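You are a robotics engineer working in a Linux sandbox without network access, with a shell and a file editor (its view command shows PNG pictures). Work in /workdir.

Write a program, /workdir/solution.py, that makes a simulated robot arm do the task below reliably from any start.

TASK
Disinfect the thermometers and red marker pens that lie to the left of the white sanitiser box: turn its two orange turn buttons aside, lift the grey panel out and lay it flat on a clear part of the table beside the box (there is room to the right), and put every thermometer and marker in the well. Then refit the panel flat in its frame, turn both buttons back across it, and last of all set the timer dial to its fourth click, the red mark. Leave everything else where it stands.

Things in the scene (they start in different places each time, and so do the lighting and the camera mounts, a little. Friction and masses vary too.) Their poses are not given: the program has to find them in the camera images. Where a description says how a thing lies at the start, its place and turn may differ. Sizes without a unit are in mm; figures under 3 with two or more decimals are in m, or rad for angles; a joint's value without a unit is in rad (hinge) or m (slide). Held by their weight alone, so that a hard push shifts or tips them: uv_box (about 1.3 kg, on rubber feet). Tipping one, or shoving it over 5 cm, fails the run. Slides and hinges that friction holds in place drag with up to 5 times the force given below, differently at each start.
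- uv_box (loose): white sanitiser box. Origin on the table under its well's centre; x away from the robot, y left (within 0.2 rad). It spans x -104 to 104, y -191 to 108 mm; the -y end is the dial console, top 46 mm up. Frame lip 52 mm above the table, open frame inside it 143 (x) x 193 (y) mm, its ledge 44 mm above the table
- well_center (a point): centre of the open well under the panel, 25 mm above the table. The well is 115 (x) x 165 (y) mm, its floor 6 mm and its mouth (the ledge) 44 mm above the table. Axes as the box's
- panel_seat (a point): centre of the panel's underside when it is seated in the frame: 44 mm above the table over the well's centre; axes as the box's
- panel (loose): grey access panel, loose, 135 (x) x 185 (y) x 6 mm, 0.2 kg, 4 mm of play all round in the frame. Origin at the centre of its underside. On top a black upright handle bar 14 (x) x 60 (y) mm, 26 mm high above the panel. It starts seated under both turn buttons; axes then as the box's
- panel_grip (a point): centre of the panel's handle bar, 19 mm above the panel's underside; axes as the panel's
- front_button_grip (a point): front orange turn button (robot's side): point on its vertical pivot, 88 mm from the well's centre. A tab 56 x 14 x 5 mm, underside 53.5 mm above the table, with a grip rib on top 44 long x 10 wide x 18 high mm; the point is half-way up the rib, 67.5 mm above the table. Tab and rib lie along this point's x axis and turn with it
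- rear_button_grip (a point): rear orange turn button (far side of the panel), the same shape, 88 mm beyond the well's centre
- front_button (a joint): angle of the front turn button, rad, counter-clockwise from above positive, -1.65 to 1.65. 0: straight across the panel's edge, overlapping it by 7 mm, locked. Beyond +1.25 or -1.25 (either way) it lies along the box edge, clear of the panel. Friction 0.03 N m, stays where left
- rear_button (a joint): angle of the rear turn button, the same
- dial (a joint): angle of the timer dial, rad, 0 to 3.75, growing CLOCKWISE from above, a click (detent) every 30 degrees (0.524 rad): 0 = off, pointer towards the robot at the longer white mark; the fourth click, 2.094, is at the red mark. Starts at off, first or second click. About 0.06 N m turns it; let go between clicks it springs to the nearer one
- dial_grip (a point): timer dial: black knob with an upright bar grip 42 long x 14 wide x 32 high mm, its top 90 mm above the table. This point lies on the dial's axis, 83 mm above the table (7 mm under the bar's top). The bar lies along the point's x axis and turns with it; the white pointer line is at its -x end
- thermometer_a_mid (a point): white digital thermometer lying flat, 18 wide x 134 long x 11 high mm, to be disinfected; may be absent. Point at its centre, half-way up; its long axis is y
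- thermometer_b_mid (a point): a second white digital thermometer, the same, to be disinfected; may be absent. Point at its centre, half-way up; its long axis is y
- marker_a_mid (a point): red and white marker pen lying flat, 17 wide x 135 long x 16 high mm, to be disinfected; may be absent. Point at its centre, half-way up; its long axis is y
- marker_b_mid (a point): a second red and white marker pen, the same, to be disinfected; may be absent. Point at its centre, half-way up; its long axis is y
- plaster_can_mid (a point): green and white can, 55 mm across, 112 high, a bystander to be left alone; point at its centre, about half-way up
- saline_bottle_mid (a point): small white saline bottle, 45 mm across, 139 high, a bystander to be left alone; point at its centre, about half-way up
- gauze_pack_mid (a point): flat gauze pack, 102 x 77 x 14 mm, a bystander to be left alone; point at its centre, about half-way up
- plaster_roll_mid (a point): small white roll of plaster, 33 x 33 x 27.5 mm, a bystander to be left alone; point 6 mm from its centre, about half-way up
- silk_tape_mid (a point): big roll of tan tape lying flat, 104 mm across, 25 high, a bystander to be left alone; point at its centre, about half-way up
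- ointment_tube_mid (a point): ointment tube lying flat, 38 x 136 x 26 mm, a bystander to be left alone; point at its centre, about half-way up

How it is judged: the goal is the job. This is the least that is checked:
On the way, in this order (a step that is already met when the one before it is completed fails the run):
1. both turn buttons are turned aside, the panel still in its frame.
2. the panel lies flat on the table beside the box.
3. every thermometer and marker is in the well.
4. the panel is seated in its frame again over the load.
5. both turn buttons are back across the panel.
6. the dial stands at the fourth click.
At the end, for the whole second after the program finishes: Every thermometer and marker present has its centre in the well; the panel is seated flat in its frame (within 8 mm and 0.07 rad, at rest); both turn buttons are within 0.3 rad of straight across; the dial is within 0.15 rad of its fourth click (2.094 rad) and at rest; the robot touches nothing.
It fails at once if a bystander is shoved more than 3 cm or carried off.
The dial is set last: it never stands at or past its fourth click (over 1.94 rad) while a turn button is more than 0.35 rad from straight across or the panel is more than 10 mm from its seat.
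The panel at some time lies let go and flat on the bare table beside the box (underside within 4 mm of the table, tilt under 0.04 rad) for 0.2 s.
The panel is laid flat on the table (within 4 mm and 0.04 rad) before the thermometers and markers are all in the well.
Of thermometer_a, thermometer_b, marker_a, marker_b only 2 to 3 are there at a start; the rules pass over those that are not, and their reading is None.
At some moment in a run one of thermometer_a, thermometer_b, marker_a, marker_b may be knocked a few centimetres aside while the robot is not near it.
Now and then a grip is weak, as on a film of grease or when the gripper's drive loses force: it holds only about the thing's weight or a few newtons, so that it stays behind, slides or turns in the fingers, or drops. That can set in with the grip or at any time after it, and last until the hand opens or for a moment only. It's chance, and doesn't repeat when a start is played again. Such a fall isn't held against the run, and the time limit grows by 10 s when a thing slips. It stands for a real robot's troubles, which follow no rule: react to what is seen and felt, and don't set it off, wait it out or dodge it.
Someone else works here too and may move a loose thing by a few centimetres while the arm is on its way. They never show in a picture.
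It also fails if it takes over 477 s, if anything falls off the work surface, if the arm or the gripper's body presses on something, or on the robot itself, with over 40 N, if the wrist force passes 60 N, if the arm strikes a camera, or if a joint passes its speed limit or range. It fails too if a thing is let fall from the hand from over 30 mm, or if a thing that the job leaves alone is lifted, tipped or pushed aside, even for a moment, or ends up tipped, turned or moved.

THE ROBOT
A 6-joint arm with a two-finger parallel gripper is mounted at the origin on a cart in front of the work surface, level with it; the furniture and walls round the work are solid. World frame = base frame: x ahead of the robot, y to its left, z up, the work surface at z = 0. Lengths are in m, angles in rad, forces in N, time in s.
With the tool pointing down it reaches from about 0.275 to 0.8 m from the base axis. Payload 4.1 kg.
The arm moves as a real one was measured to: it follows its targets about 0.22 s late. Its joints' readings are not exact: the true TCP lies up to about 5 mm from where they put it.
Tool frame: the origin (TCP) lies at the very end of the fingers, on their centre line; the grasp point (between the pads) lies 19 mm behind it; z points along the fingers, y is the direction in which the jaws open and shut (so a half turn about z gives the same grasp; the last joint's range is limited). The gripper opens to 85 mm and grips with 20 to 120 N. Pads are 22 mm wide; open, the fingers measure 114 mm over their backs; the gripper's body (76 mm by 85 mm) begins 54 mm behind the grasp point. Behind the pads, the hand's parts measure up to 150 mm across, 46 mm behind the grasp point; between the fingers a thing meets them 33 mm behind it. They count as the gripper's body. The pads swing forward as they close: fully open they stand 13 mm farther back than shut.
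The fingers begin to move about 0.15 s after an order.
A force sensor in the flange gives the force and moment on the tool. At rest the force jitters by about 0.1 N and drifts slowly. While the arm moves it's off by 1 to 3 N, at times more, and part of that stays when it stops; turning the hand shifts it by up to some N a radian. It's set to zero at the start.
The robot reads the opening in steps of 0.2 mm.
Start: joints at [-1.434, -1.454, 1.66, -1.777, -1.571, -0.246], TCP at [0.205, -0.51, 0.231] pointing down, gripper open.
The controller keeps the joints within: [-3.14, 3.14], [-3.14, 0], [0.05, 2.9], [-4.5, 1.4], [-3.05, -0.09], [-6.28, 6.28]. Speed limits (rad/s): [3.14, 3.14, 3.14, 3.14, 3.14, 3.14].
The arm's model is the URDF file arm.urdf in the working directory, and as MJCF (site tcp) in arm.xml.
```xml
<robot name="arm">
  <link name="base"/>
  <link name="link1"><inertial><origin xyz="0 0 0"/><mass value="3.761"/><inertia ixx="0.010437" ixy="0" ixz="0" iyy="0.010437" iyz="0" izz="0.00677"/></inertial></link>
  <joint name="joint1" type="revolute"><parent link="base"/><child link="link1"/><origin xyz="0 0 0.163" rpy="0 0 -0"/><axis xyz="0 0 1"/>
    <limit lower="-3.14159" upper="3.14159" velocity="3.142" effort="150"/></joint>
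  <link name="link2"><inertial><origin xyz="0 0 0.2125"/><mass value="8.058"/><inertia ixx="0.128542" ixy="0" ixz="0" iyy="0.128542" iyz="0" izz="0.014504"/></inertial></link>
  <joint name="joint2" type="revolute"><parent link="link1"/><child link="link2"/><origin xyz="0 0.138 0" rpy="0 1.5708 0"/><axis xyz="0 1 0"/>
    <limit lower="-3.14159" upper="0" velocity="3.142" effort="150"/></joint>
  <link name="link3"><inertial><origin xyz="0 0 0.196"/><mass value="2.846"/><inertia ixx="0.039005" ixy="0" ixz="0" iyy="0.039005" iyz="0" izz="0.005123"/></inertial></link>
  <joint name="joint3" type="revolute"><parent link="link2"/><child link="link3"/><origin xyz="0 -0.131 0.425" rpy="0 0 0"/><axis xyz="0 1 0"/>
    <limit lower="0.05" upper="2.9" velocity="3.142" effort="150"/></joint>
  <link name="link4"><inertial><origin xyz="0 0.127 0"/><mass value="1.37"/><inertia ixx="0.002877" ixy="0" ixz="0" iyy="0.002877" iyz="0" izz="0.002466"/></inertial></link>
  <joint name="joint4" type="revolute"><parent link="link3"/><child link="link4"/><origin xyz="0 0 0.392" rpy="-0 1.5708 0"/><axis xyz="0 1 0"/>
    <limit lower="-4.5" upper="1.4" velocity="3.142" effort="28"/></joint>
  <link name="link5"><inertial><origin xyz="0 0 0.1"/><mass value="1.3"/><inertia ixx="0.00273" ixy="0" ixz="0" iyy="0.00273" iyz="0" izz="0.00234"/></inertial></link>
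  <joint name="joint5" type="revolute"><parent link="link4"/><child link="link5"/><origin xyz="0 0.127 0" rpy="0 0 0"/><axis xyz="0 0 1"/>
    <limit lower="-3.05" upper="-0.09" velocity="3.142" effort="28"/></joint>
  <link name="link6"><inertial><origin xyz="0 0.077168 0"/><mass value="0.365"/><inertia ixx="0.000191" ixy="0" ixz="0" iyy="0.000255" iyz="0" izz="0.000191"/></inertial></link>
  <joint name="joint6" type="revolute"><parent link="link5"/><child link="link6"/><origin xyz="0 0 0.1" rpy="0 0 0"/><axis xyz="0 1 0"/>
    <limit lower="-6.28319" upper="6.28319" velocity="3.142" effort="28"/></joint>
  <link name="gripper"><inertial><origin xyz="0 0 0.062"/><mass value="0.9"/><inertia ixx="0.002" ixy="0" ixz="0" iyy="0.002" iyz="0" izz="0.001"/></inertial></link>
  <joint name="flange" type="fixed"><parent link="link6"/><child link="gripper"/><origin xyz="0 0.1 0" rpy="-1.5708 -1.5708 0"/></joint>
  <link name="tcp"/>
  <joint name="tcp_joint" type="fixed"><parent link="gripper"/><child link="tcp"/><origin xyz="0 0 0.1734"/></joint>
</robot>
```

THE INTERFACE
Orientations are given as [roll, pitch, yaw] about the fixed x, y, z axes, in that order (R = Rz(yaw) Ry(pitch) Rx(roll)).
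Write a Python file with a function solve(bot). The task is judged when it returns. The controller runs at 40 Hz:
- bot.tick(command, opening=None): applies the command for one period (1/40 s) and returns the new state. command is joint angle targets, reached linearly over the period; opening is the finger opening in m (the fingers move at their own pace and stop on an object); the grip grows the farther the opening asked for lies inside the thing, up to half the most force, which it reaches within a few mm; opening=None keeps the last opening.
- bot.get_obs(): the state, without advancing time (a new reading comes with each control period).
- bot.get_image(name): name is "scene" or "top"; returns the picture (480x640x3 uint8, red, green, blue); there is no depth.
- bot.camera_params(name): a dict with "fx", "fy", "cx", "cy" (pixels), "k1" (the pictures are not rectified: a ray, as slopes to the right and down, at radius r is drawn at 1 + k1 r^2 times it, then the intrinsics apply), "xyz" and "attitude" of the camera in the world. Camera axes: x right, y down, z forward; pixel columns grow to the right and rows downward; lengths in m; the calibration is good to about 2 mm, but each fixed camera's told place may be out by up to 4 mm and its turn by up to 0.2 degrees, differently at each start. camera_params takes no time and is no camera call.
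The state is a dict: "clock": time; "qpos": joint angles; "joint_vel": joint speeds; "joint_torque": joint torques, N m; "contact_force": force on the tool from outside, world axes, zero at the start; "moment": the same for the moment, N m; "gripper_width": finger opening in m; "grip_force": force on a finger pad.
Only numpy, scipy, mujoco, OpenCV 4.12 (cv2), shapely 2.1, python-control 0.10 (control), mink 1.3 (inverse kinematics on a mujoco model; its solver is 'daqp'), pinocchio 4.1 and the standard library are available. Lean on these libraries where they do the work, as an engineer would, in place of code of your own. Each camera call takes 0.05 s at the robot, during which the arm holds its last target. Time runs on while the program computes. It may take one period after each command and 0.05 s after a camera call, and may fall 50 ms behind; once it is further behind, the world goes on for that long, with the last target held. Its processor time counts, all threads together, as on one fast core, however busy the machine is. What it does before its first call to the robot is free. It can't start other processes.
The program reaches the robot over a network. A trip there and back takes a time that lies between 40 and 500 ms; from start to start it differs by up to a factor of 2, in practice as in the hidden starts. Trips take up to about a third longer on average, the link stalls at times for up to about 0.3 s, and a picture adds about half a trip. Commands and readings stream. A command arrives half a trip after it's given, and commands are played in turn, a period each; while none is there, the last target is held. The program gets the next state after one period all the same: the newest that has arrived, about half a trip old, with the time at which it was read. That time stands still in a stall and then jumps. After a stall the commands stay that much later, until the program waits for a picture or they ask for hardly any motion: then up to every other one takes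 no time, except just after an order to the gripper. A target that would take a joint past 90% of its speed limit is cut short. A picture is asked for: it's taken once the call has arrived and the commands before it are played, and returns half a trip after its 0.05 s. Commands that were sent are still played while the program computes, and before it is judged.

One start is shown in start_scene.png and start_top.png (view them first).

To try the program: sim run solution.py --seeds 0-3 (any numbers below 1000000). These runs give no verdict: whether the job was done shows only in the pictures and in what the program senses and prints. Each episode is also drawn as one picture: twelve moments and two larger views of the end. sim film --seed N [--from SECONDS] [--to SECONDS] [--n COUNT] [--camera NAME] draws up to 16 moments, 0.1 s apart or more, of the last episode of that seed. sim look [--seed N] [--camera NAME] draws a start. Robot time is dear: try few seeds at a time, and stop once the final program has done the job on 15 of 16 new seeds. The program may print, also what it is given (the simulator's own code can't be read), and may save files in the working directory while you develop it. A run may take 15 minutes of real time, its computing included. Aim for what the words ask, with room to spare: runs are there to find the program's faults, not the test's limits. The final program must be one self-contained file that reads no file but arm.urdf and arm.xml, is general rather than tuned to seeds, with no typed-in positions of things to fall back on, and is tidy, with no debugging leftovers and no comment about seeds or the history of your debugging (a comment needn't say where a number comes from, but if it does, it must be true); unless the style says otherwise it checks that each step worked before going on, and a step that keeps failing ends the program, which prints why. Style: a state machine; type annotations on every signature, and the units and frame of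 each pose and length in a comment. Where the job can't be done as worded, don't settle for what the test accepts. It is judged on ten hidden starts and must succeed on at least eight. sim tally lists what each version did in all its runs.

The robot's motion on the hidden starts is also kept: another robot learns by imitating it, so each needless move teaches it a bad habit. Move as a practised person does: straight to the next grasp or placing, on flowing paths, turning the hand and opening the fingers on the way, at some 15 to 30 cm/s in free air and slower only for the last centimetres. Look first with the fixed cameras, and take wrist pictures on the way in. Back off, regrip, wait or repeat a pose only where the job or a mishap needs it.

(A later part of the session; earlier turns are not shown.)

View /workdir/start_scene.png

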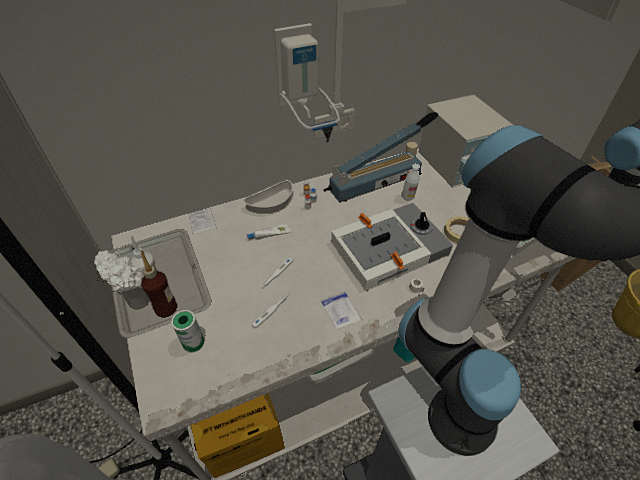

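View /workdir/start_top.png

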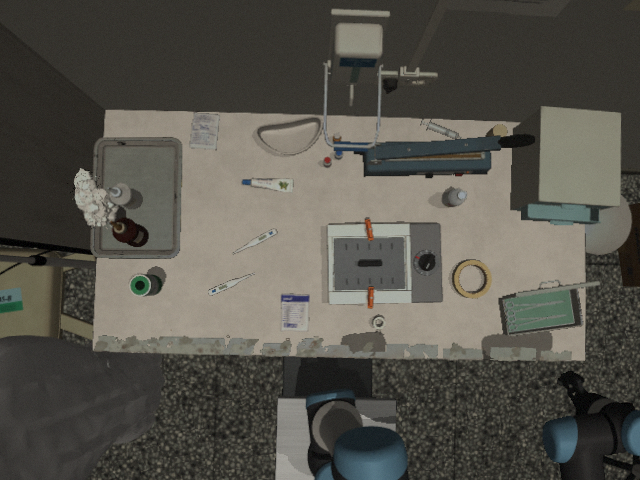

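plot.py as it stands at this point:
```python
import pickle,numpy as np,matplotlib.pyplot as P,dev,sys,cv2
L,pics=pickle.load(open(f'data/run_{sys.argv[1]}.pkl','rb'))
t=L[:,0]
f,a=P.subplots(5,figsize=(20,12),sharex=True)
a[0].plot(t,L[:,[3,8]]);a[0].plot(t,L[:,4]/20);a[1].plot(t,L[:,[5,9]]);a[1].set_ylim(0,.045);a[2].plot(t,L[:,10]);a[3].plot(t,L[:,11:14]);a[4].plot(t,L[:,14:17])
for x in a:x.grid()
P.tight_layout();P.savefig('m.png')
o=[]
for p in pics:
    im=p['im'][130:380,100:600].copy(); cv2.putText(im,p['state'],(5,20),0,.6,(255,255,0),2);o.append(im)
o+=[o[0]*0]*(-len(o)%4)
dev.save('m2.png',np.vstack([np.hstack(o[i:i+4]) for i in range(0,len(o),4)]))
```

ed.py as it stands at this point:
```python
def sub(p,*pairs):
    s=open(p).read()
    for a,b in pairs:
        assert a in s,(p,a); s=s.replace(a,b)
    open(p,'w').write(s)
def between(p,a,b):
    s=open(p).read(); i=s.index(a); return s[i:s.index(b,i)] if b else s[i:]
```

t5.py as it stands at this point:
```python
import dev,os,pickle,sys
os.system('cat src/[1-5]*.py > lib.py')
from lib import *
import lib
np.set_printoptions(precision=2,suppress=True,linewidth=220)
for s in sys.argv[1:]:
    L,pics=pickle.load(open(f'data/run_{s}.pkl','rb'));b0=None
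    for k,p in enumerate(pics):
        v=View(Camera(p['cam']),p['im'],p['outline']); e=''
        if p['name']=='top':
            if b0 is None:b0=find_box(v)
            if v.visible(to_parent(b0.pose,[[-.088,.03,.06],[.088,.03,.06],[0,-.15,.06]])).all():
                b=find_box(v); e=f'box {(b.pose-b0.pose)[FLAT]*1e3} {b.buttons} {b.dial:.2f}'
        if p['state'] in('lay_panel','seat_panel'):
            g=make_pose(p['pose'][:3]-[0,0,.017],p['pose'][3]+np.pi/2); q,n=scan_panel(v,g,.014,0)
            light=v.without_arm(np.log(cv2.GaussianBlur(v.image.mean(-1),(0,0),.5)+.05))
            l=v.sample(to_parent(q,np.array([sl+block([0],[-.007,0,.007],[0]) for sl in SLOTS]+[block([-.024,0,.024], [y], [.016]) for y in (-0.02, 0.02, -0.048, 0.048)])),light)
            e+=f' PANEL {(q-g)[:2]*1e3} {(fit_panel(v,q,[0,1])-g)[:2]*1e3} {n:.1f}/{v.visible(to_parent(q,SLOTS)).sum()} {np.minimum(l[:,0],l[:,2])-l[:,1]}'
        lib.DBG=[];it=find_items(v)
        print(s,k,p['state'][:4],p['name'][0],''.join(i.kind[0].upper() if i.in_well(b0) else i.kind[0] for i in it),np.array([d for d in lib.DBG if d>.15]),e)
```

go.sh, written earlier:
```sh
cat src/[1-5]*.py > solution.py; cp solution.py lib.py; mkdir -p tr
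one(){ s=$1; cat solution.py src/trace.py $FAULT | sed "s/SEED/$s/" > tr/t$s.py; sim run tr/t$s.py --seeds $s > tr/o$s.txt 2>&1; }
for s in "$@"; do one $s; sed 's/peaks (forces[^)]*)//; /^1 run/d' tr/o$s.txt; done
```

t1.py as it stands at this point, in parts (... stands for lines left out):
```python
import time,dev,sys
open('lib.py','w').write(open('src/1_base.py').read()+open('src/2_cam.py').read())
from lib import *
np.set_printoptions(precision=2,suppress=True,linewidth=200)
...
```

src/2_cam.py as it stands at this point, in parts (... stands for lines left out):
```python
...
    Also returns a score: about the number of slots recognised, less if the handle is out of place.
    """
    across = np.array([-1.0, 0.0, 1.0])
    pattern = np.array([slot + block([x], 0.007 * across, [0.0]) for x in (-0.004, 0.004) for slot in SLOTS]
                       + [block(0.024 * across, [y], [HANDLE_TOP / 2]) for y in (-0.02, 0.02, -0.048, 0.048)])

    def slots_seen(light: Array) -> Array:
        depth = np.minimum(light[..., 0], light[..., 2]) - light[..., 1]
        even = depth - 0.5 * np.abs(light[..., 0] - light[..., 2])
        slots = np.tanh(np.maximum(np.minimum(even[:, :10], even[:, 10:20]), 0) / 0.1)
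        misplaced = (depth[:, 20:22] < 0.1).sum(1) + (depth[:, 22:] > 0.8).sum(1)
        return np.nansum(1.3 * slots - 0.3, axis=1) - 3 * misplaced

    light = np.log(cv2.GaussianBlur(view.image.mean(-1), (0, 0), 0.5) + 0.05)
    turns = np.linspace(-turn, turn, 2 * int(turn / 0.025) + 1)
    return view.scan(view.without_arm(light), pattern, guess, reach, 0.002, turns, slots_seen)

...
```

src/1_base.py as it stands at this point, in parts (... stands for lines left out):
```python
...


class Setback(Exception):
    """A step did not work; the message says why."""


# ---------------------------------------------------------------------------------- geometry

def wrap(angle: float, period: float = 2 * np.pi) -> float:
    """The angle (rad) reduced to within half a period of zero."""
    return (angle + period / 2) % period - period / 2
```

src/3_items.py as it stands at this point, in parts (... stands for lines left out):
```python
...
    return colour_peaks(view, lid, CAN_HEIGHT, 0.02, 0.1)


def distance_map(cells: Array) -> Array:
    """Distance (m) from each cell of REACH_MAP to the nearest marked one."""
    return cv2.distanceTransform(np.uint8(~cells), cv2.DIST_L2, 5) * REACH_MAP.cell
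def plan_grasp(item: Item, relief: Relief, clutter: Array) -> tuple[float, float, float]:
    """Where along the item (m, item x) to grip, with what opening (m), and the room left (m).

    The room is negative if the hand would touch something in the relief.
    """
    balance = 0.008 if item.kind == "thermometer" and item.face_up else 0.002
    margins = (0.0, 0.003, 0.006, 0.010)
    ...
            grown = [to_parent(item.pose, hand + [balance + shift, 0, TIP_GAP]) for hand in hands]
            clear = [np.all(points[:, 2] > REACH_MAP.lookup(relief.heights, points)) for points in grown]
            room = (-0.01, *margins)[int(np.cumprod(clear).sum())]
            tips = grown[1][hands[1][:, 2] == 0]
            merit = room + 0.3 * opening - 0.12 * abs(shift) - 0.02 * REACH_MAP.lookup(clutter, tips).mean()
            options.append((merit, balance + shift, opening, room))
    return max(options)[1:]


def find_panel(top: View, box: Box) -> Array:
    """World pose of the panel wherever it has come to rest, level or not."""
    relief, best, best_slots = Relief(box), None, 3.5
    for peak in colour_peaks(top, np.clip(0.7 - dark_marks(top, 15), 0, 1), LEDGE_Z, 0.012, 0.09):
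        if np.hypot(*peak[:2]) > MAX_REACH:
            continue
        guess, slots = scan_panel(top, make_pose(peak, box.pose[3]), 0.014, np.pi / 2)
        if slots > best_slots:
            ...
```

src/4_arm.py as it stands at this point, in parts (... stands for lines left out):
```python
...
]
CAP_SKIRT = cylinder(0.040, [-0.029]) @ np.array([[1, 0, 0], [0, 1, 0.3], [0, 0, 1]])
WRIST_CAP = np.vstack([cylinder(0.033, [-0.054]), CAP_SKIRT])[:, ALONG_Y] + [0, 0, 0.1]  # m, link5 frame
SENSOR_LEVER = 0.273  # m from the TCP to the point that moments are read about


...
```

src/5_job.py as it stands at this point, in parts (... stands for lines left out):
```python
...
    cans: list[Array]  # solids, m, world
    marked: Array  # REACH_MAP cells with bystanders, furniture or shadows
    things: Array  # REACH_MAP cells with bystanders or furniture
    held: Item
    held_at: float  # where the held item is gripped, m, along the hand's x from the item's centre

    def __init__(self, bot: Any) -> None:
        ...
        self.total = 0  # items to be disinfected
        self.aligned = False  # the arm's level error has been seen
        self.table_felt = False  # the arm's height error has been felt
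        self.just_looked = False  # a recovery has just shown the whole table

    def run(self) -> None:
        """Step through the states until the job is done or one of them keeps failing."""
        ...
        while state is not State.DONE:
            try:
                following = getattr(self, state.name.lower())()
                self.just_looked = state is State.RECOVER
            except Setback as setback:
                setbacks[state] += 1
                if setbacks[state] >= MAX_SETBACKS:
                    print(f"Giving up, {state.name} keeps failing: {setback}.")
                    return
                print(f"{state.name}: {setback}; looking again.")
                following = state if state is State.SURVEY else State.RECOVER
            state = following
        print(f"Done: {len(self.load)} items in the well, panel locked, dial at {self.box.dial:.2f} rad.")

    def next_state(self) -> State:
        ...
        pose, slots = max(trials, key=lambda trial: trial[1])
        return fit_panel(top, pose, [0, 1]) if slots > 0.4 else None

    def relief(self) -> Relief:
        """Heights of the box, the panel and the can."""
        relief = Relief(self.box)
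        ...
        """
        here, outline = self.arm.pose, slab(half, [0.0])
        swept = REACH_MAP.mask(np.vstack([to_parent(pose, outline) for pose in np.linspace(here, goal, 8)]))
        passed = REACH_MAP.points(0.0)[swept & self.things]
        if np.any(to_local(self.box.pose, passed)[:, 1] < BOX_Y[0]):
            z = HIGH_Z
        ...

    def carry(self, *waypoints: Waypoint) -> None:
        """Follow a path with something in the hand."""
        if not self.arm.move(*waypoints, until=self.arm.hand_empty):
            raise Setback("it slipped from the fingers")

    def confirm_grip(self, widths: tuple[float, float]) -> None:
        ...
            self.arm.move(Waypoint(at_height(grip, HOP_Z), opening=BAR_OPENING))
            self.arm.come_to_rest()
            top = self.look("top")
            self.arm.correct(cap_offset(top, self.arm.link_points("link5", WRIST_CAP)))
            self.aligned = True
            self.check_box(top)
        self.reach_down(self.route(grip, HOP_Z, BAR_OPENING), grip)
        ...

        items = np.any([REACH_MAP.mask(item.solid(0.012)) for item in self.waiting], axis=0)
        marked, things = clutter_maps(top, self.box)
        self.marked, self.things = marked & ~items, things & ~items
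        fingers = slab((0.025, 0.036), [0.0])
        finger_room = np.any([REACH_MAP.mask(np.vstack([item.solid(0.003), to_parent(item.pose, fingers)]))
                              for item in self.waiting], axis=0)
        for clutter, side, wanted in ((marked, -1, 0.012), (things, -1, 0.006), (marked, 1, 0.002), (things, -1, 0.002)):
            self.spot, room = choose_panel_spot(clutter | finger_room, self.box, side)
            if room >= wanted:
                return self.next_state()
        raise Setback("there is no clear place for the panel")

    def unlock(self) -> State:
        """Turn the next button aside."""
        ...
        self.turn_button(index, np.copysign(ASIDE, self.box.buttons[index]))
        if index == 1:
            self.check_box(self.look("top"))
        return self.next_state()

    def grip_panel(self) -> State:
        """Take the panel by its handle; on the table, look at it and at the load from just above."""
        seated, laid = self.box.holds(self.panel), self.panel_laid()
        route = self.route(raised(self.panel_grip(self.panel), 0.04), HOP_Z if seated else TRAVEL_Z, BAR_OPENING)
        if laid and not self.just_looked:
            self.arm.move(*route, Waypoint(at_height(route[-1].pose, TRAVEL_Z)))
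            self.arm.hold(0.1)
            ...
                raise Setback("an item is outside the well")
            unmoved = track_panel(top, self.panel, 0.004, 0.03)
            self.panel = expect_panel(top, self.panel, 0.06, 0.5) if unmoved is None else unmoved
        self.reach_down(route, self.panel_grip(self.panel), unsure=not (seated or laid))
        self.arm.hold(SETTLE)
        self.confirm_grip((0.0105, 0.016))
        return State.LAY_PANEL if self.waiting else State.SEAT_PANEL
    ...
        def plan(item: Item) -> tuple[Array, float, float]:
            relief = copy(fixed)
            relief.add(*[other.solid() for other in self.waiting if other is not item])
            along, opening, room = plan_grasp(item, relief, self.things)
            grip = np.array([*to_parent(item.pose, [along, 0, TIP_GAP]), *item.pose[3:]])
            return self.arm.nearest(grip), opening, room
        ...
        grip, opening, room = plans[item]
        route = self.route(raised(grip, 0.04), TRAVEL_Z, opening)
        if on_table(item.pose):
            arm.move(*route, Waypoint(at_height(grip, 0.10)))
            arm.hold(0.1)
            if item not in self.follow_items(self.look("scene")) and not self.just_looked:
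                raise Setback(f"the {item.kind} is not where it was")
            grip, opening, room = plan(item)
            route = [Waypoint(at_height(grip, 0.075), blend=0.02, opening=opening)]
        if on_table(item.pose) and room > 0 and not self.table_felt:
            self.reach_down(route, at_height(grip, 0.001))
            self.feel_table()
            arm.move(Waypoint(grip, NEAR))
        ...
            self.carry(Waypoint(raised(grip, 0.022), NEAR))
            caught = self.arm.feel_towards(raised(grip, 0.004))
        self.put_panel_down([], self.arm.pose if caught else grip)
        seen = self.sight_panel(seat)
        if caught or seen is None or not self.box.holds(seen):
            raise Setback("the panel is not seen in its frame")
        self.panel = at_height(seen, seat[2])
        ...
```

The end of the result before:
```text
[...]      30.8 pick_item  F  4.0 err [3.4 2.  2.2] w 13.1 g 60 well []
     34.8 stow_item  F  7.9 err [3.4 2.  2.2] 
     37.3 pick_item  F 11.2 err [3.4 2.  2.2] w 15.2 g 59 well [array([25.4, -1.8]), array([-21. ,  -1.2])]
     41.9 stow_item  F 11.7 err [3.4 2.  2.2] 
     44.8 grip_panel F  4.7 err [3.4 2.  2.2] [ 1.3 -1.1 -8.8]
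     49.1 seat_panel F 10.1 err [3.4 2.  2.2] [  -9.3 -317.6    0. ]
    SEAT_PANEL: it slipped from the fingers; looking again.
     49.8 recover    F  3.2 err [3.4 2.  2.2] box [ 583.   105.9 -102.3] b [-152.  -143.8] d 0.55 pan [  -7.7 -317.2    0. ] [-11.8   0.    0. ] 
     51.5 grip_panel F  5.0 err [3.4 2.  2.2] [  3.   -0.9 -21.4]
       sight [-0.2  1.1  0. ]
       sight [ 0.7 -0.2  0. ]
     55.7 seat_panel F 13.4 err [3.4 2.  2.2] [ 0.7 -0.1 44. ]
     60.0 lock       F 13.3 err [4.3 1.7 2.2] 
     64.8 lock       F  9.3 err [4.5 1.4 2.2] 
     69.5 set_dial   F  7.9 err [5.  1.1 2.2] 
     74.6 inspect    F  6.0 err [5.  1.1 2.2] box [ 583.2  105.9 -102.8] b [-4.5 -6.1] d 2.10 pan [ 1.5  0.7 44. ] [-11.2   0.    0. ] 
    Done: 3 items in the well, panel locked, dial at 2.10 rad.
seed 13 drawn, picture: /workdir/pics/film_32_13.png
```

```bash
cd /workdir; python3 plot.py 5; python3 - <<'E'
import pickle
from lib import *
np.set_printoptions(precision=2,suppress=True,linewidth=220)
L,pics=pickle.load(open('data/run_5.pkl','rb'))
p=[p for p in pics if p['state']=='grip_panel'][0]; v=View(Camera(p['cam']),p['im'],p['outline'])
g=make_pose([*p['pose'][:2],0],-.62);q,n=scan_panel(v,g,.004,.03);print(n,v.visible(to_parent(g,SLOTS)))
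light=v.without_arm(np.log(cv2.GaussianBlur(v.image.mean(-1),(0,0),.5)+.05))
l=v.sample(to_parent(g,np.array([sl+block([0],[-.007,0,.007],[0]) for sl in SLOTS]+[block([-.024,0,.024], [y], [.016]) for y in (-0.02, 0.02, -0.048, 0.048)])),light);print(np.minimum(l[:,0],l[:,2])-l[:,1])
E
```

View /workdir/m.png

View /workdir/m2.png

```text
1.080073595046997 [False False  True  True  True False False False  True  True]
[  nan   nan  0.28  0.26  0.37   nan   nan   nan  0.13 -0.18   nan  1.68   nan -0.03]
```

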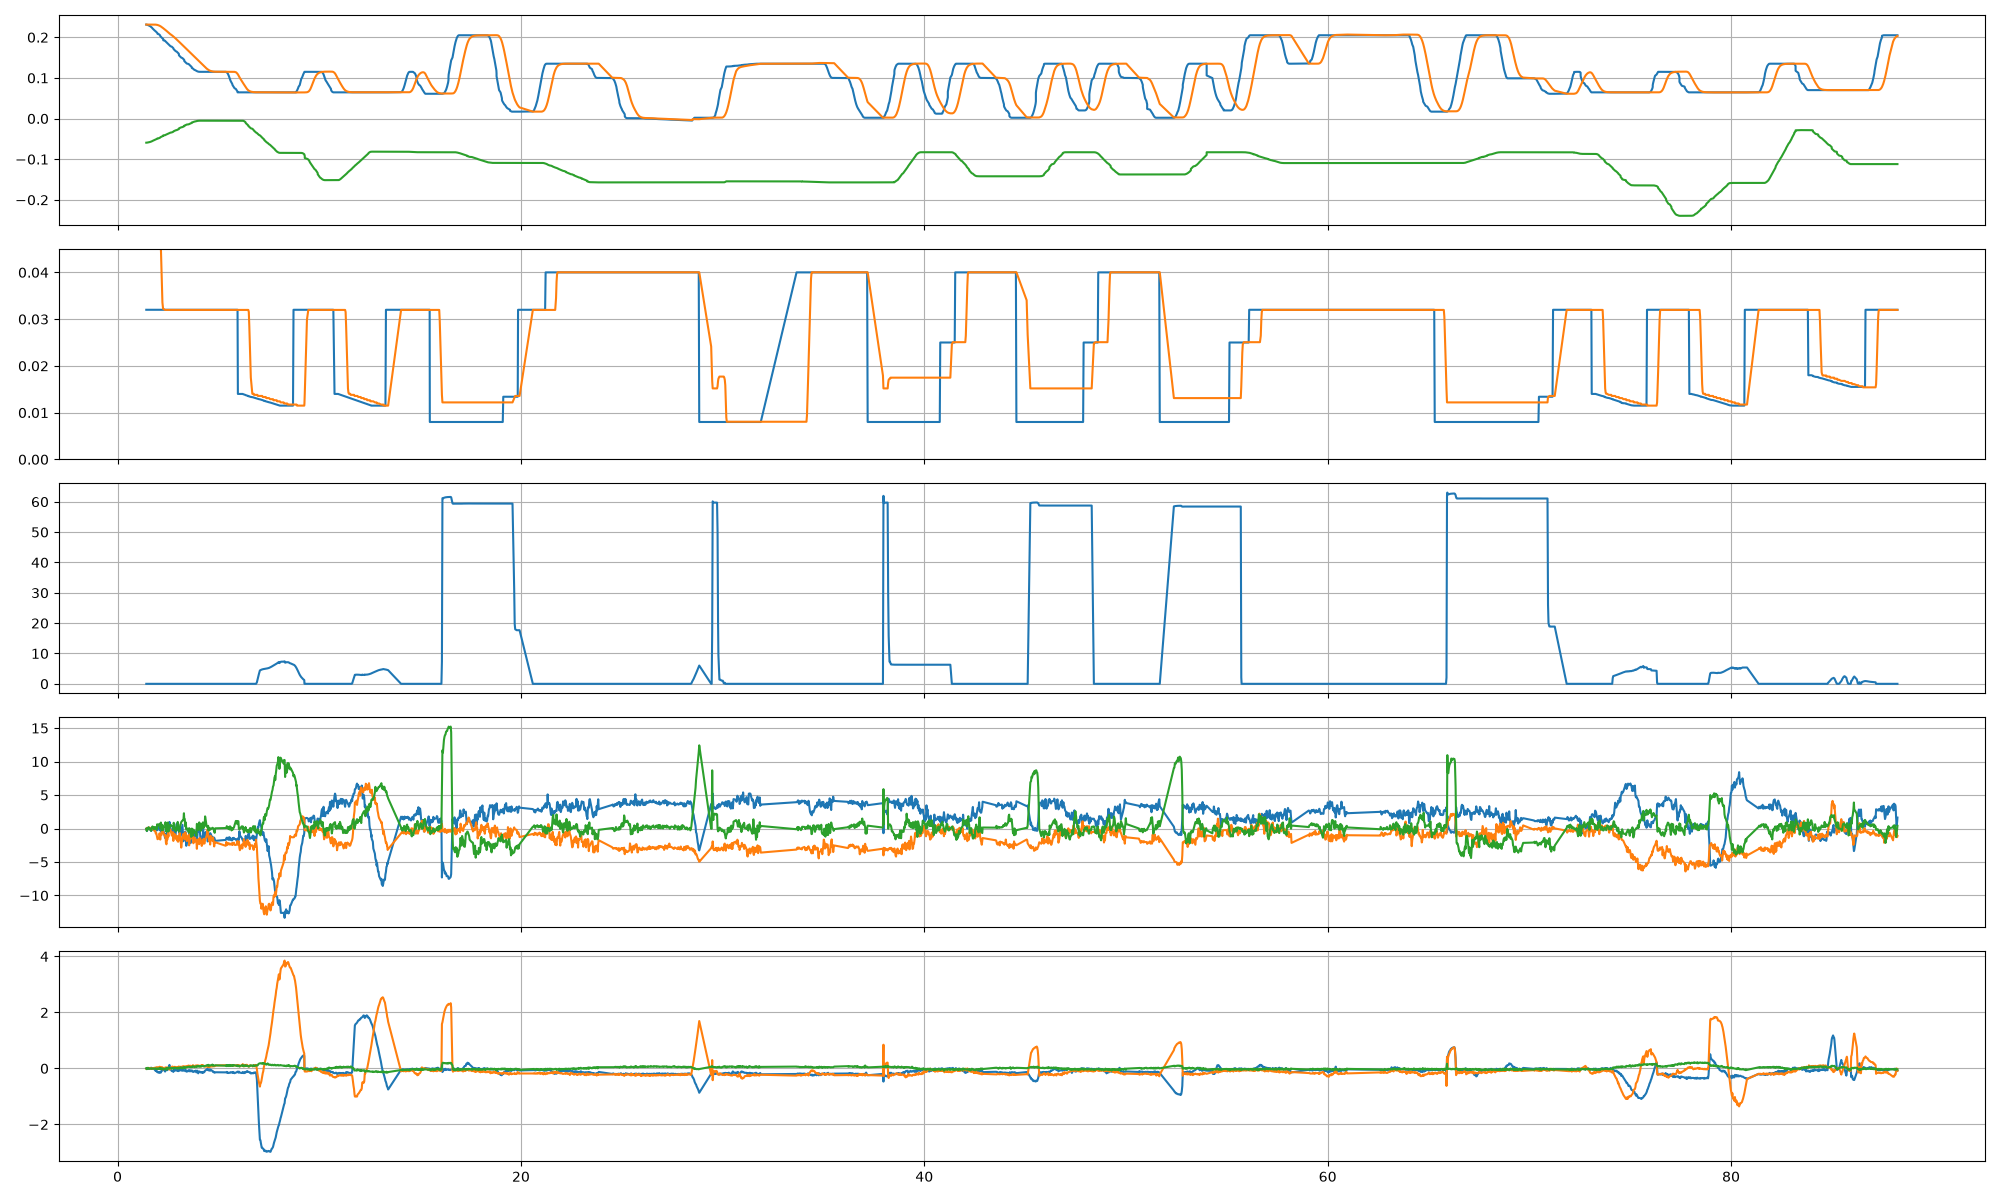

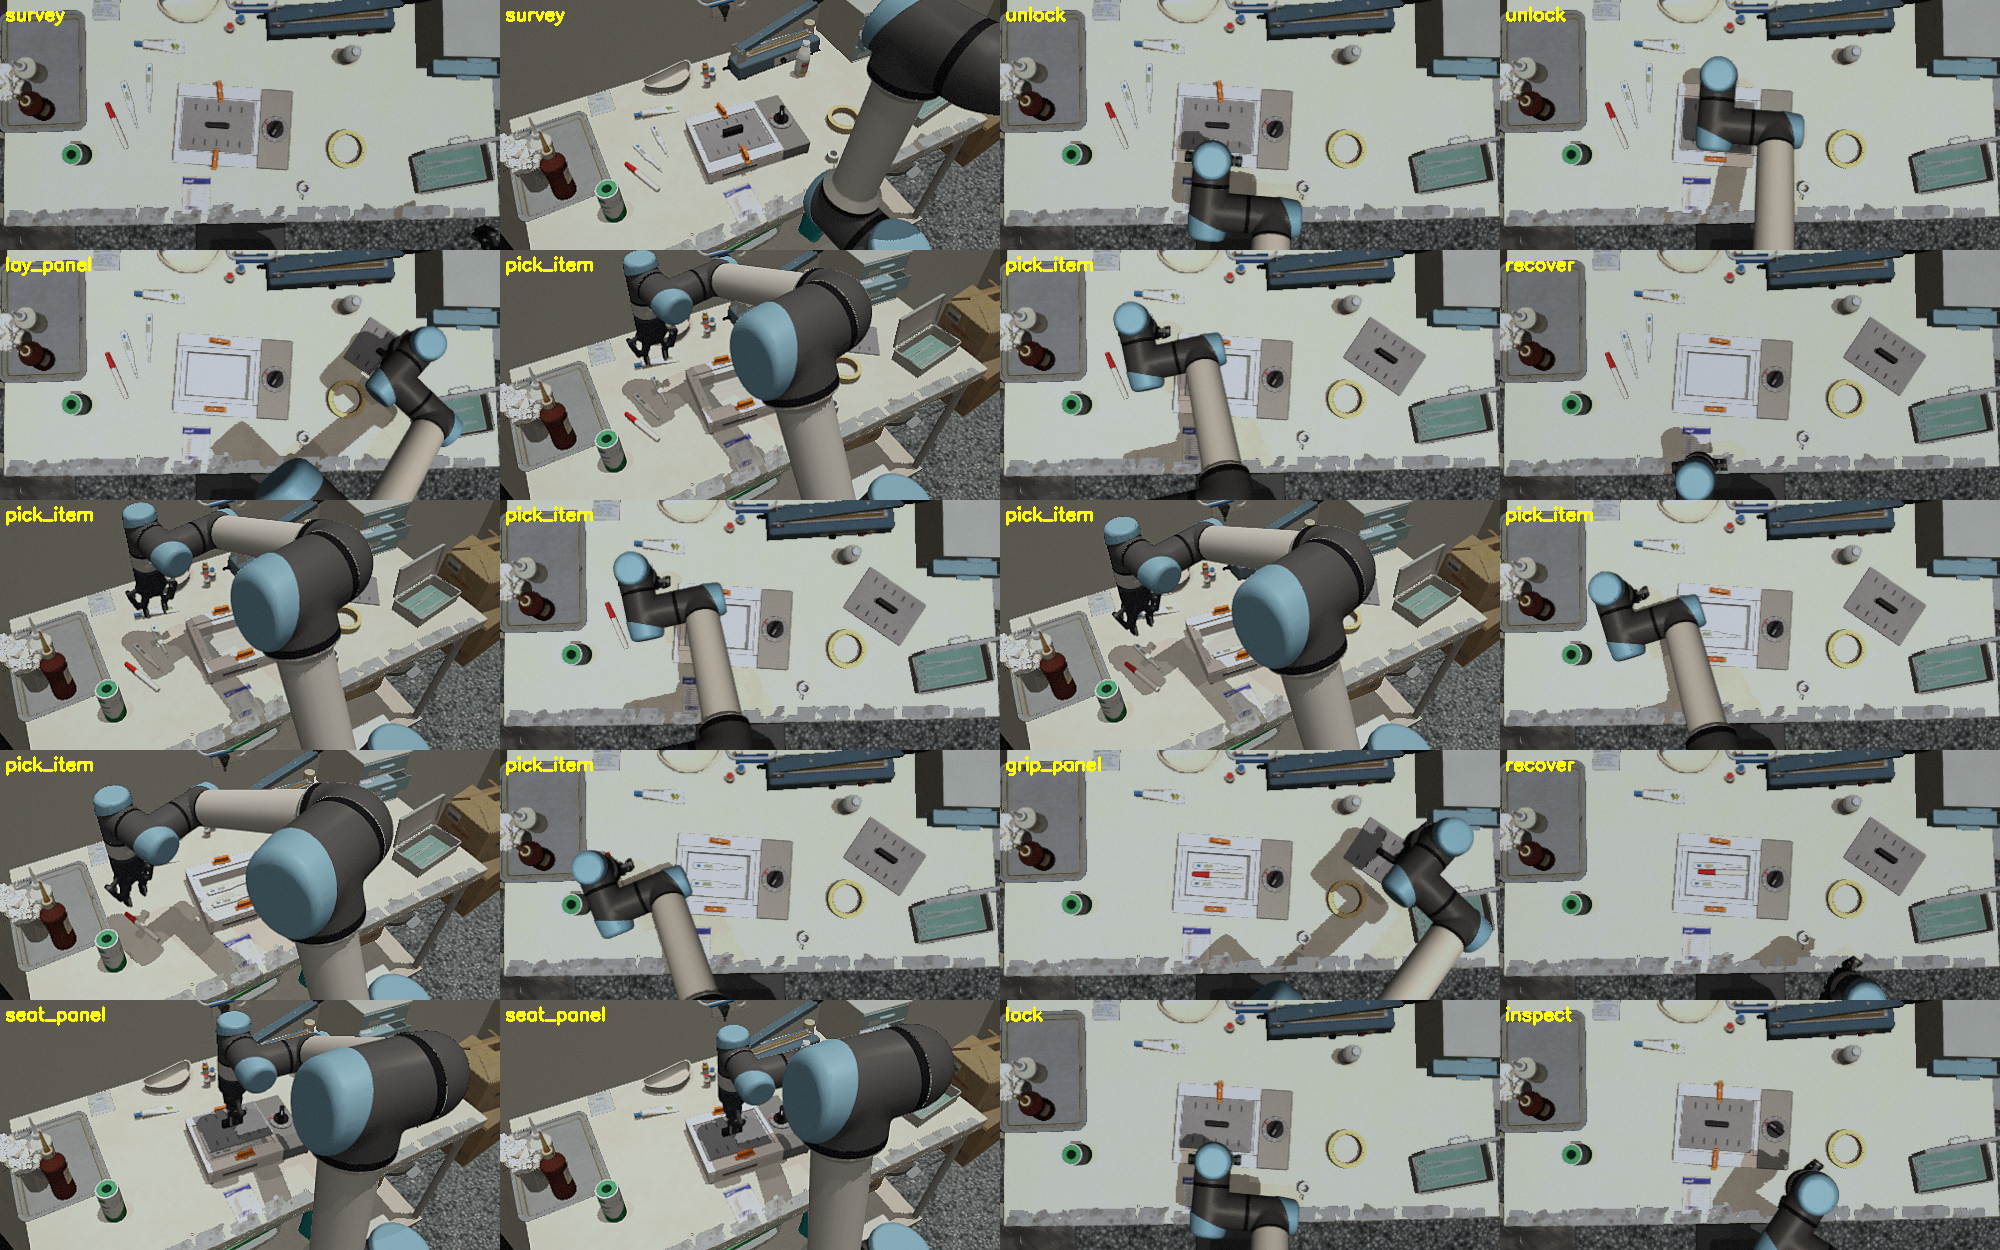

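```bash
cd /workdir; python3 - <<'E'
from ed import *
p='src/2_cam.py'
sub(p,('0.007 * across','0.0055 * across'),(between(p,'        even = depth','\n    light = np.log(cv2.Gauss'),'''        shadow_edge = np.abs(light[..., 0] - light[..., 2]) > 0.15
        slots = np.tanh(np.maximum(np.minimum(depth[:, :10], depth[:, 10:20]) - 0.02, 0) / 0.08)
        missing = (1 - slots) * ~(shadow_edge[:, :10] | shadow_edge[:, 10:20])
        misplaced = (depth[:, 20:22] < 0.1).sum(1) + (depth[:, 22:] > 0.8).sum(1)
        return np.nansum(slots - 0.5 * missing, axis=1) - 3 * misplaced
'''))
sub('src/1_base.py',('''    """A step did not work; the message says why."""
''','''    """A step did not work; the message says why."""


class LeftBehind(Setback):
    """A thing slipped from the fingers where it was gripped."""
'''))
p='src/3_items.py'
sub(p,('def find_panel(top: View, box: Box) -> Array:\n    """World pose of the panel wherever it has come to rest, level or not."""','def find_panel(top: View, box: Box, near: Array) -> Array:\n    """World pose of the panel wherever it has come to rest, searching outwards from a world point (m)."""'),
('''    for peak in colour_peaks(top, np.clip(0.7 - dark_marks(top, 15), 0, 1), LEDGE_Z, 0.012, 0.09):
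        if np.hypot(*peak[:2]) > MAX_REACH:
''','''    handles = colour_peaks(top, np.clip(0.7 - dark_marks(top, 15), 0, 1), LEDGE_Z, 0.012, 0.09)
    for peak in sorted(handles, key=lambda point: np.linalg.norm(point - near)):
        if np.hypot(*peak[:2]) > MAX_REACH or best_slots > 8:
'''),
('''    The room is negative if the hand would touch something in the relief.
''','''    The room is negative if the hand might touch something. clutter gives, for each cell of
    REACH_MAP, how likely it is (0 to 1) that a thing stands there that is not in the relief.
'''),
('''            tips = grown[1][hands[1][:, 2] == 0]
            merit = room + 0.3 * opening - 0.12 * abs(shift) - 0.02 * REACH_MAP.lookup(clutter, tips).mean()
''','''            under_tips = REACH_MAP.lookup(clutter, grown[1][hands[1][:, 2] == 0])
            if np.mean(under_tips == 1) > 0.1:
                room = -0.01
            merit = room + 0.3 * opening - 0.12 * abs(shift) - 0.02 * under_tips.mean()
'''),
('def distance_map','''def tape_map(view: View) -> Array:
    """The cells of REACH_MAP on and around the flat roll of tan tape."""
    red, green, blue = np.moveaxis(view.sample(REACH_MAP.points(0.0)), -1, 0)
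    return distance_map(without_specks((green > 1.25 * blue) & (np.abs(red - green) < 0.2 * green), 200)) < 0.027


def distance_map'''))
p='src/4_arm.py'
sub(p,('SENSOR_LEVER =','TIPS_BEYOND_CAP = 0.002  # m, outwards from the base: measured by touch against the cap\'s picture\nSENSOR_LEVER ='))
p='src/5_job.py'
sub(p,('        self.just_looked = False  # a recovery has just shown the whole table\n','        self.previous = State.SURVEY\n'),
('                self.just_looked = state is State.RECOVER\n',''),
('''                following = state if state is State.SURVEY else State.RECOVER
            state = following
''','''                if isinstance(setback, LeftBehind):
                    following = self.next_state()
                else:
                    following = State.SURVEY if state is State.SURVEY else State.RECOVER
            self.previous, state = state, following
'''),('not self.just_looked','self.previous is not State.RECOVER'),
('''        if not self.arm.move(*waypoints, until=self.arm.hand_empty):
''','''        start = self.arm.pose.copy()
        if not self.arm.move(*waypoints, until=self.arm.hand_empty):
            lifting = waypoints[0].pose[2] > start[2]
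            if lifting and np.linalg.norm(self.arm.position() - start[:3]) < 0.07:
                raise LeftBehind("it stayed behind")
'''),
('''            self.arm.correct(cap_offset(top, self.arm.link_points("link5", WRIST_CAP)))
''','''            offset = cap_offset(top, self.arm.link_points("link5", WRIST_CAP))
            self.arm.correct(offset + TIPS_BEYOND_CAP * heading(np.arctan2(grip[1], grip[0])))
'''),
('''        self.reach_down(route, self.panel_grip(self.panel), unsure=not (seated or laid))
''','''        elif seated and self.previous is State.LAY_PANEL:
            self.confirm_seated()
        self.reach_down(route, self.panel_grip(self.panel), unsure=not (seated or self.panel_laid()))
'''),
(between(p,'        seen = self.sight_panel(seat)\n','        return self.next_state()\n\n    def lock'),'''        if caught:
            raise Setback("the panel caught on the frame")
        self.confirm_seated()
'''),
('''    def relief(self)''','''    def confirm_seated(self) -> None:
        """Make sure that the panel lies in its frame."""
        seen = self.sight_panel(self.box.seat())
        if seen is None or not self.box.holds(seen):
            raise Setback("the panel is not seen in its frame")
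        self.panel = at_height(seen, LEDGE_Z)

    def relief(self)'''),
('plan_grasp(item, relief, self.things)','plan_grasp(item, relief, np.maximum(self.things, 0.5 * self.marked))'),
('at_height(grip, 0.001))','at_height(grip, 0.0))'),('at_height(grip, 0.10)))','at_height(grip, 0.11)))'),
('swept & self.things]','swept & self.tall]'),
('    held: Item\n','    tall: Array  # REACH_MAP cells with things that may stand high\n    held: Item\n'),
('''things & ~items
''','''things & ~items
        self.tall = self.things & ~tape_map(top)
'''))
E
sed -i 's/lib.DBG=\[\];/lib.DBG=[];/' t5.py; python3 t5.py 2 0 5 13 | grep PANEL | sed 's/box.*PANEL//' | cut -c1-70; python3 -c "
import pickle,numpy as np
L,p=pickle.load(open('data/run_13.pkl','rb'));print(L[np.searchsorted(L[:,0],[22.5,22.6,22.7])][:,[0,6,7,8]],[q['pose'][:3] for q in p if q['state']=='pick_item'])"; bash go.sh 200 201 202 203
```

```text
2 4 lay_ t mmt []  [ 4. -2.] [ 2.82 -1.79] 2.0/3 [ 0.31  0.3    nan   
2 12 seat t  []  PANEL [6. 0.] [ 4.83 -0.31] 2.9/3 [ 0.32   nan   nan 
2 13 seat t  []  PANEL [2. 2.] [3.82 1.13] 2.9/3 [ 0.26   nan   nan   
0 4 lay_ t mtt []  [ 0. -2.] [-0.3  -1.71] 3.0/4 [ 0.36  0.31   nan   
0 12 seat s M []  PANEL [0. 2.] [0.15 1.25] 4.6/6 [ 0.19  0.28   nan  
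0 13 seat s  []  PANEL [0. 2.] [0.99 1.04] 5.6/7 [ 0.25  0.23   nan   
5 4 lay_ t mtt []  [ 0. -2.] [ 0.27 -1.93] 3.0/4 [  nan   nan   nan  0
5 16 seat s T []  PANEL [-4.  2.] [-2.38  0.73] 6.3/7 [ 0.35  0.27  0.
5 17 seat s  []  PANEL [-2.  2.] [-1.24  0.47] 6.3/7 [ 0.25  0.23  0.0
13 4 lay_ t mtt []  [0. 0.] [ 1.46 -1.08] 1.7/3 [  nan   nan   nan   n
13 13 seat s T []  PANEL [0. 2.] [-0.17  1.06] 4.8/7 [ 0.19  0.32  0.3
13 14 seat s  []  PANEL [0. 2.] [0.51 0.88] 4.6/7 [ 0.09  0.29  0.32  
[[22.5083      0.52383178  0.19458324  0.13510874]
 [23.2583      0.51803093  0.30368826  0.10154449]
 [23.2583      0.51803093  0.30368826  0.10154449]] [array([0.51800682, 0.30449351, 0.1       ]), array([0.51800682, 0.30449351, 0.002     ]), array([0.60781932, 0.3240311 , 0.1       ]), array([0.60781932, 0.3240311 , 0.002     ]), array([0.36117263, 0.35821454, 0.1       ]), array([0.36117263, 0.35821454, 0.002     ])]
seed 200: ran (79.68 s, 1.47 s of it while the program computed)
  : {'wrist_N': 28.35, 'joint_speed': 0.6}
  printed:
      0.0 survey     F  0.0 err [0. 0. 0.] box [ 564.8  -15.1 -126.9] b [14.4 18.5] d 1.04 pan [ 0.2 -0.1 44. ] [-12.7   0.    0. ] m[ 432.6  187.5    0.  3961.6] m[ 654.9  230.     0.  5631.6] t[ 470.9  351.7    0.  2820. ]
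       cap [-0.  -2.1  0. ]
      0.0 unlock     F  7.6 err [ 0.6 -3.2  0. ] 
      8.5 unlock     F  7.7 err [ 0.2 -2.   0. ] 
     13.1 grip_panel F  9.1 err [ 0.2 -2.   0. ] 
     15.7 lay_panel  F  7.2 err [ 0.2 -2.   0. ] 
    LAY_PANEL: it stayed behind; looking again.
       sight [ 1.1 -0.1  0. ]
     16.6 grip_panel F 11.1 err [ 0.2 -2.   0. ] 
     19.3 lay_panel  F  6.0 err [ 0.2 -2.   0. ] [ 1.3 -2.6  0. ]
     22.2 pick_item  F 25.7 err [ 0.2 -2.   2.2] w 13.1 g 58 well []
     31.1 stow_item  F  6.7 err [ 0.2 -2.   2.2] 
     33.8 pick_item  F  4.3 err [ 0.2 -2.   2.2] w 13.1 g 59 well [array([-22.5,  -2.3])]
     38.4 stow_item  F  5.1 err [ 0.2 -2.   2.2] 
     41.3 pick_item  F  6.9 err [ 0.2 -2.   2.2] w 15.2 g 59 well [array([-22.5,  -2.3]), array([25.2, -1.6])]
     46.2 stow_item  F  7.2 err [ 0.2 -2.   2.2] 
    STOW_ITEM: it stayed behind; looking again.
     46.9 pick_item  F 10.6 err [ 0.2 -2.   2.2] w 15.2 g 59 well [array([-22.5,  -2.3]), array([26.2, -2.4])]
     49.7 stow_item  F 10.6 err [ 0.2 -2.   2.2] 
     52.9 grip_panel F 19.6 err [ 0.2 -2.   2.2] [  0.4  -2.2 -12.9]
       sight [0.4 1.5 0. ]
       sight [0.2 0.1 0. ]
     57.3 seat_panel F  6.6 err [ 0.2 -2.   2.2] [ 0.2  0.1 44. ]
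     61.7 lock       F  2.8 err [ 0.6 -2.   2.2] 
     66.3 lock       F  6.2 err [ 1.  -2.9  2.2] 
     71.2 set_dial   F  4.1 err [ 0.9 -3.2  2.2] 
     76.4 inspect    F  2.7 err [ 0.9 -3.2  2.2] box [ 564.9  -15.1 -127.2] b [1.6 3.3] d 2.10 pan [ 0.2  0.7 44. ] [-13.5   0.    0. ] 
    Done: 3 items in the well, panel locked, dial at 2.10 rad.
seed 200 drawn, picture: /workdir/pics/film_33_200.png
seed 201: ran (68.18 s, 1.22 s of it while the program computed)
  : {'wrist_N': 17.66, 'joint_speed': 0.52}; upsets: ['marker_a knocked at 11.1 s']
  printed:
      0.0 survey     F  0.0 err [0. 0. 0.] box [559.3 -22.5  36.2] b [ -5.5 -16.7] d 1.06 pan [ 0.1 -0.3 44. ] [3.9 0.  0. ] m[ 418.6  357.2    0.  4681.6] t[ 612.8  223.3    0.  6180. ]
       cap [2.8 2.5 0. ]
      0.0 unlock     F  7.0 err [3.7 3.2 0. ] 
      9.2 unlock     F  4.4 err [3.3 3.  0. ] 
     14.0 grip_panel F 12.2 err [3.3 3.  0. ] 
     16.9 lay_panel  F 17.4 err [3.3 3.  0. ] [ 0.  -1.2  0. ]
     19.8 pick_item  F 14.4 err [3.3 3.  2.2] w 15.2 g 60 well []
     29.5 stow_item  F  2.6 err [3.3 3.  2.2] 
     32.4 pick_item  F 15.0 err [3.3 3.  2.2] w 13.1 g 58 well [array([-22. ,  -1.3])]
     37.3 stow_item  F 17.9 err [3.3 3.  2.2] 
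     40.5 grip_panel F  3.0 err [3.3 3.  2.2] [-0.1 -0.9 -7.9]
       sight [-0.1  0.6  0. ]
       sight [ 0.6 -0.1  0. ]
     45.2 seat_panel F  6.9 err [3.3 3.  2.2] [ 0.6 -0.1 44. ]
     49.9 lock       F  3.1 err [3.7 3.2 2.2] 
     54.8 lock       F  3.8 err [3.6 2.7 2.2] 
     59.7 set_dial   F  3.9 err [3.5 2.4 2.2] 
     64.7 inspect    F  3.5 err [3.5 2.4 2.2] box [559.4 -22.4  36.7] b [-4.8 -4.8] d 2.11 pan [ 0.1  0.4 44. ] [2.1 0.  0. ] 
    Done: 2 items in the well, panel locked, dial at 2.11 rad.
seed 201 drawn, picture: /workdir/pics/film_34_201.png
seed 202: ran (72.1 s, 1.09 s of it while the program computed)
  : {'wrist_N': 17.74, 'joint_speed': 0.59}; upsets: ['thermometer_a knocked at 34.8 s']
  printed:
      0.0 survey     F  0.0 err [0. 0. 0.] box [562.3 -47.   77.3] b [-4.1  8.4] d 0.53 pan [-0.7 -0.4 44. ] [7.8 0.  0. ] m[ 600.3  220.8    0.  2690. ] t[ 496.4  325.5    0.  3210. ]
       cap [ 4.6 -0.5  0. ]
      0.0 unlock     F  6.2 err [ 5.7 -0.4  0. ] 
      9.4 unlock     F  5.1 err [5.6 0.2 0. ] 
     14.5 grip_panel F 12.3 err [5.6 0.2 0. ] 
     17.6 lay_panel  F 16.9 err [5.6 0.2 0. ] [ 1.  -2.7  0. ]
     20.4 pick_item  F 13.0 err [5.6 0.2 2.2] w 13.1 g 58 well []
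     30.6 stow_item  F  3.6 err [5.6 0.2 2.2] 
     33.6 pick_item  F  7.9 err [5.6 0.2 2.2] w 15.2 g 59 well [array([-24.9,  -2. ])]
     38.9 stow_item  F  9.8 err [5.6 0.2 2.2] 
     42.5 grip_panel F  2.5 err [5.6 0.2 2.2] [  0.1  -2.2 -10.3]
       sight [0.2 1.7 0. ]
       sight [ 1.6 -0.6  0. ]
     47.3 seat_panel F 11.0 err [5.6 0.2 2.2] [ 1.6 -0.7 44. ]
     52.0 lock       F  6.3 err [ 6.6 -0.2  2.2] 
     57.2 lock       F  8.0 err [ 5.6 -1.1  2.2] 
     62.1 set_dial   F  3.3 err [ 6.1 -1.2  2.2] 
     68.5 inspect    F  2.9 err [ 6.1 -1.2  2.2] box [562.5 -46.9  78.4] b [-5.3  4.2] d 2.15 pan [-0.4  0.3 44. ] [7. 0. 0.] 
    Done: 2 items in the well, panel locked, dial at 2.15 rad.
seed 202 drawn, picture: /workdir/pics/film_35_202.png
seed 203: ran (52.98 s, 1.36 s of it while the program computed)
  : {'wrist_N': 20.0, 'joint_speed': 0.51}; upsets: ['marker_a knocked at 15.2 s', 'thermometer_a was moved 23 mm at 32.2 s']
  printed:
      0.0 survey     F  0.0 err [0. 0. 0.] box [ 533.   -84.1 -105.5] b [-7.5 -2.3] d 0.99 pan [ 0.2  0.3 44. ] [-10.4   0.    0. ] m[ 437.9  285.9    0.  4641.6] t[ 347.5  415.8    0.  1980. ] t[ 589.2  219.4    0.  1380. ]
       cap [2.5 4.3 0. ]
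      0.0 unlock     F 11.0 err [3.1 5.1 0. ] 
      8.4 unlock     F  7.5 err [2.9 5.7 0. ] 
     13.4 grip_panel F 21.3 err [2.9 5.7 0. ] 
     16.2 lay_panel  F 19.5 err [2.9 5.7 0. ] [-1.6  1.9  0. ]
     18.9 pick_item  F  9.3 err [2.9 5.7 2.2] w 15.2 g 59 well []
     26.5 stow_item  F  6.4 err [2.9 5.7 2.2] 
     29.5 pick_item  F 15.2 err [2.9 5.7 2.2] w 13.3 g 59 well [array([-24.1,  -1.7])]
     34.2 stow_item  F 15.8 err [2.9 5.7 2.2] 
     37.4 pick_item  F 20.5 err [2.9 5.7 2.2] w 14.9 g 60 well [array([-22.4,  -1.7]), array([23.3, -2.9])]
     42.8 stow_item  F 16.2 err [2.9 5.7 2.2] 
     46.4 grip_panel F  5.7 err [2.9 5.7 2.2] [-1.6  1.9  0. ]
    GRIP_PANEL: the panel is not where it should be; looking again.
     48.2 recover    F  6.2 err [2.9 5.7 2.2] box [ 533.3  -84.2 -106. ] b [-146.9 -152.2] d 0.99 pan [124.2 204.3   0. ] [83.7  0.   0. ] 
    Traceback (most recent call last):
      File "/workdir/tr/t203.py", line 1544, in solve
        try: j.run()
             ~~~~~^^
      File "/workdir/tr/t203.py", line 1112, in run
        following = getattr(self, state.name.lower())()
      File "/workdir/tr/t203.py", line 1532, in g
        try: return f()
                    ~^^
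      File "/workdir/tr/t203.py", line 1480, in recover
        self.panel = find_panel(top, self.box)
                     ~~~~~~~~~~^^^^^^^^^^^^^^^
    TypeError: find_panel() missing 1 required positional argument: 'near'
seed 203 drawn, picture: /workdir/pics/film_36_203.png
```

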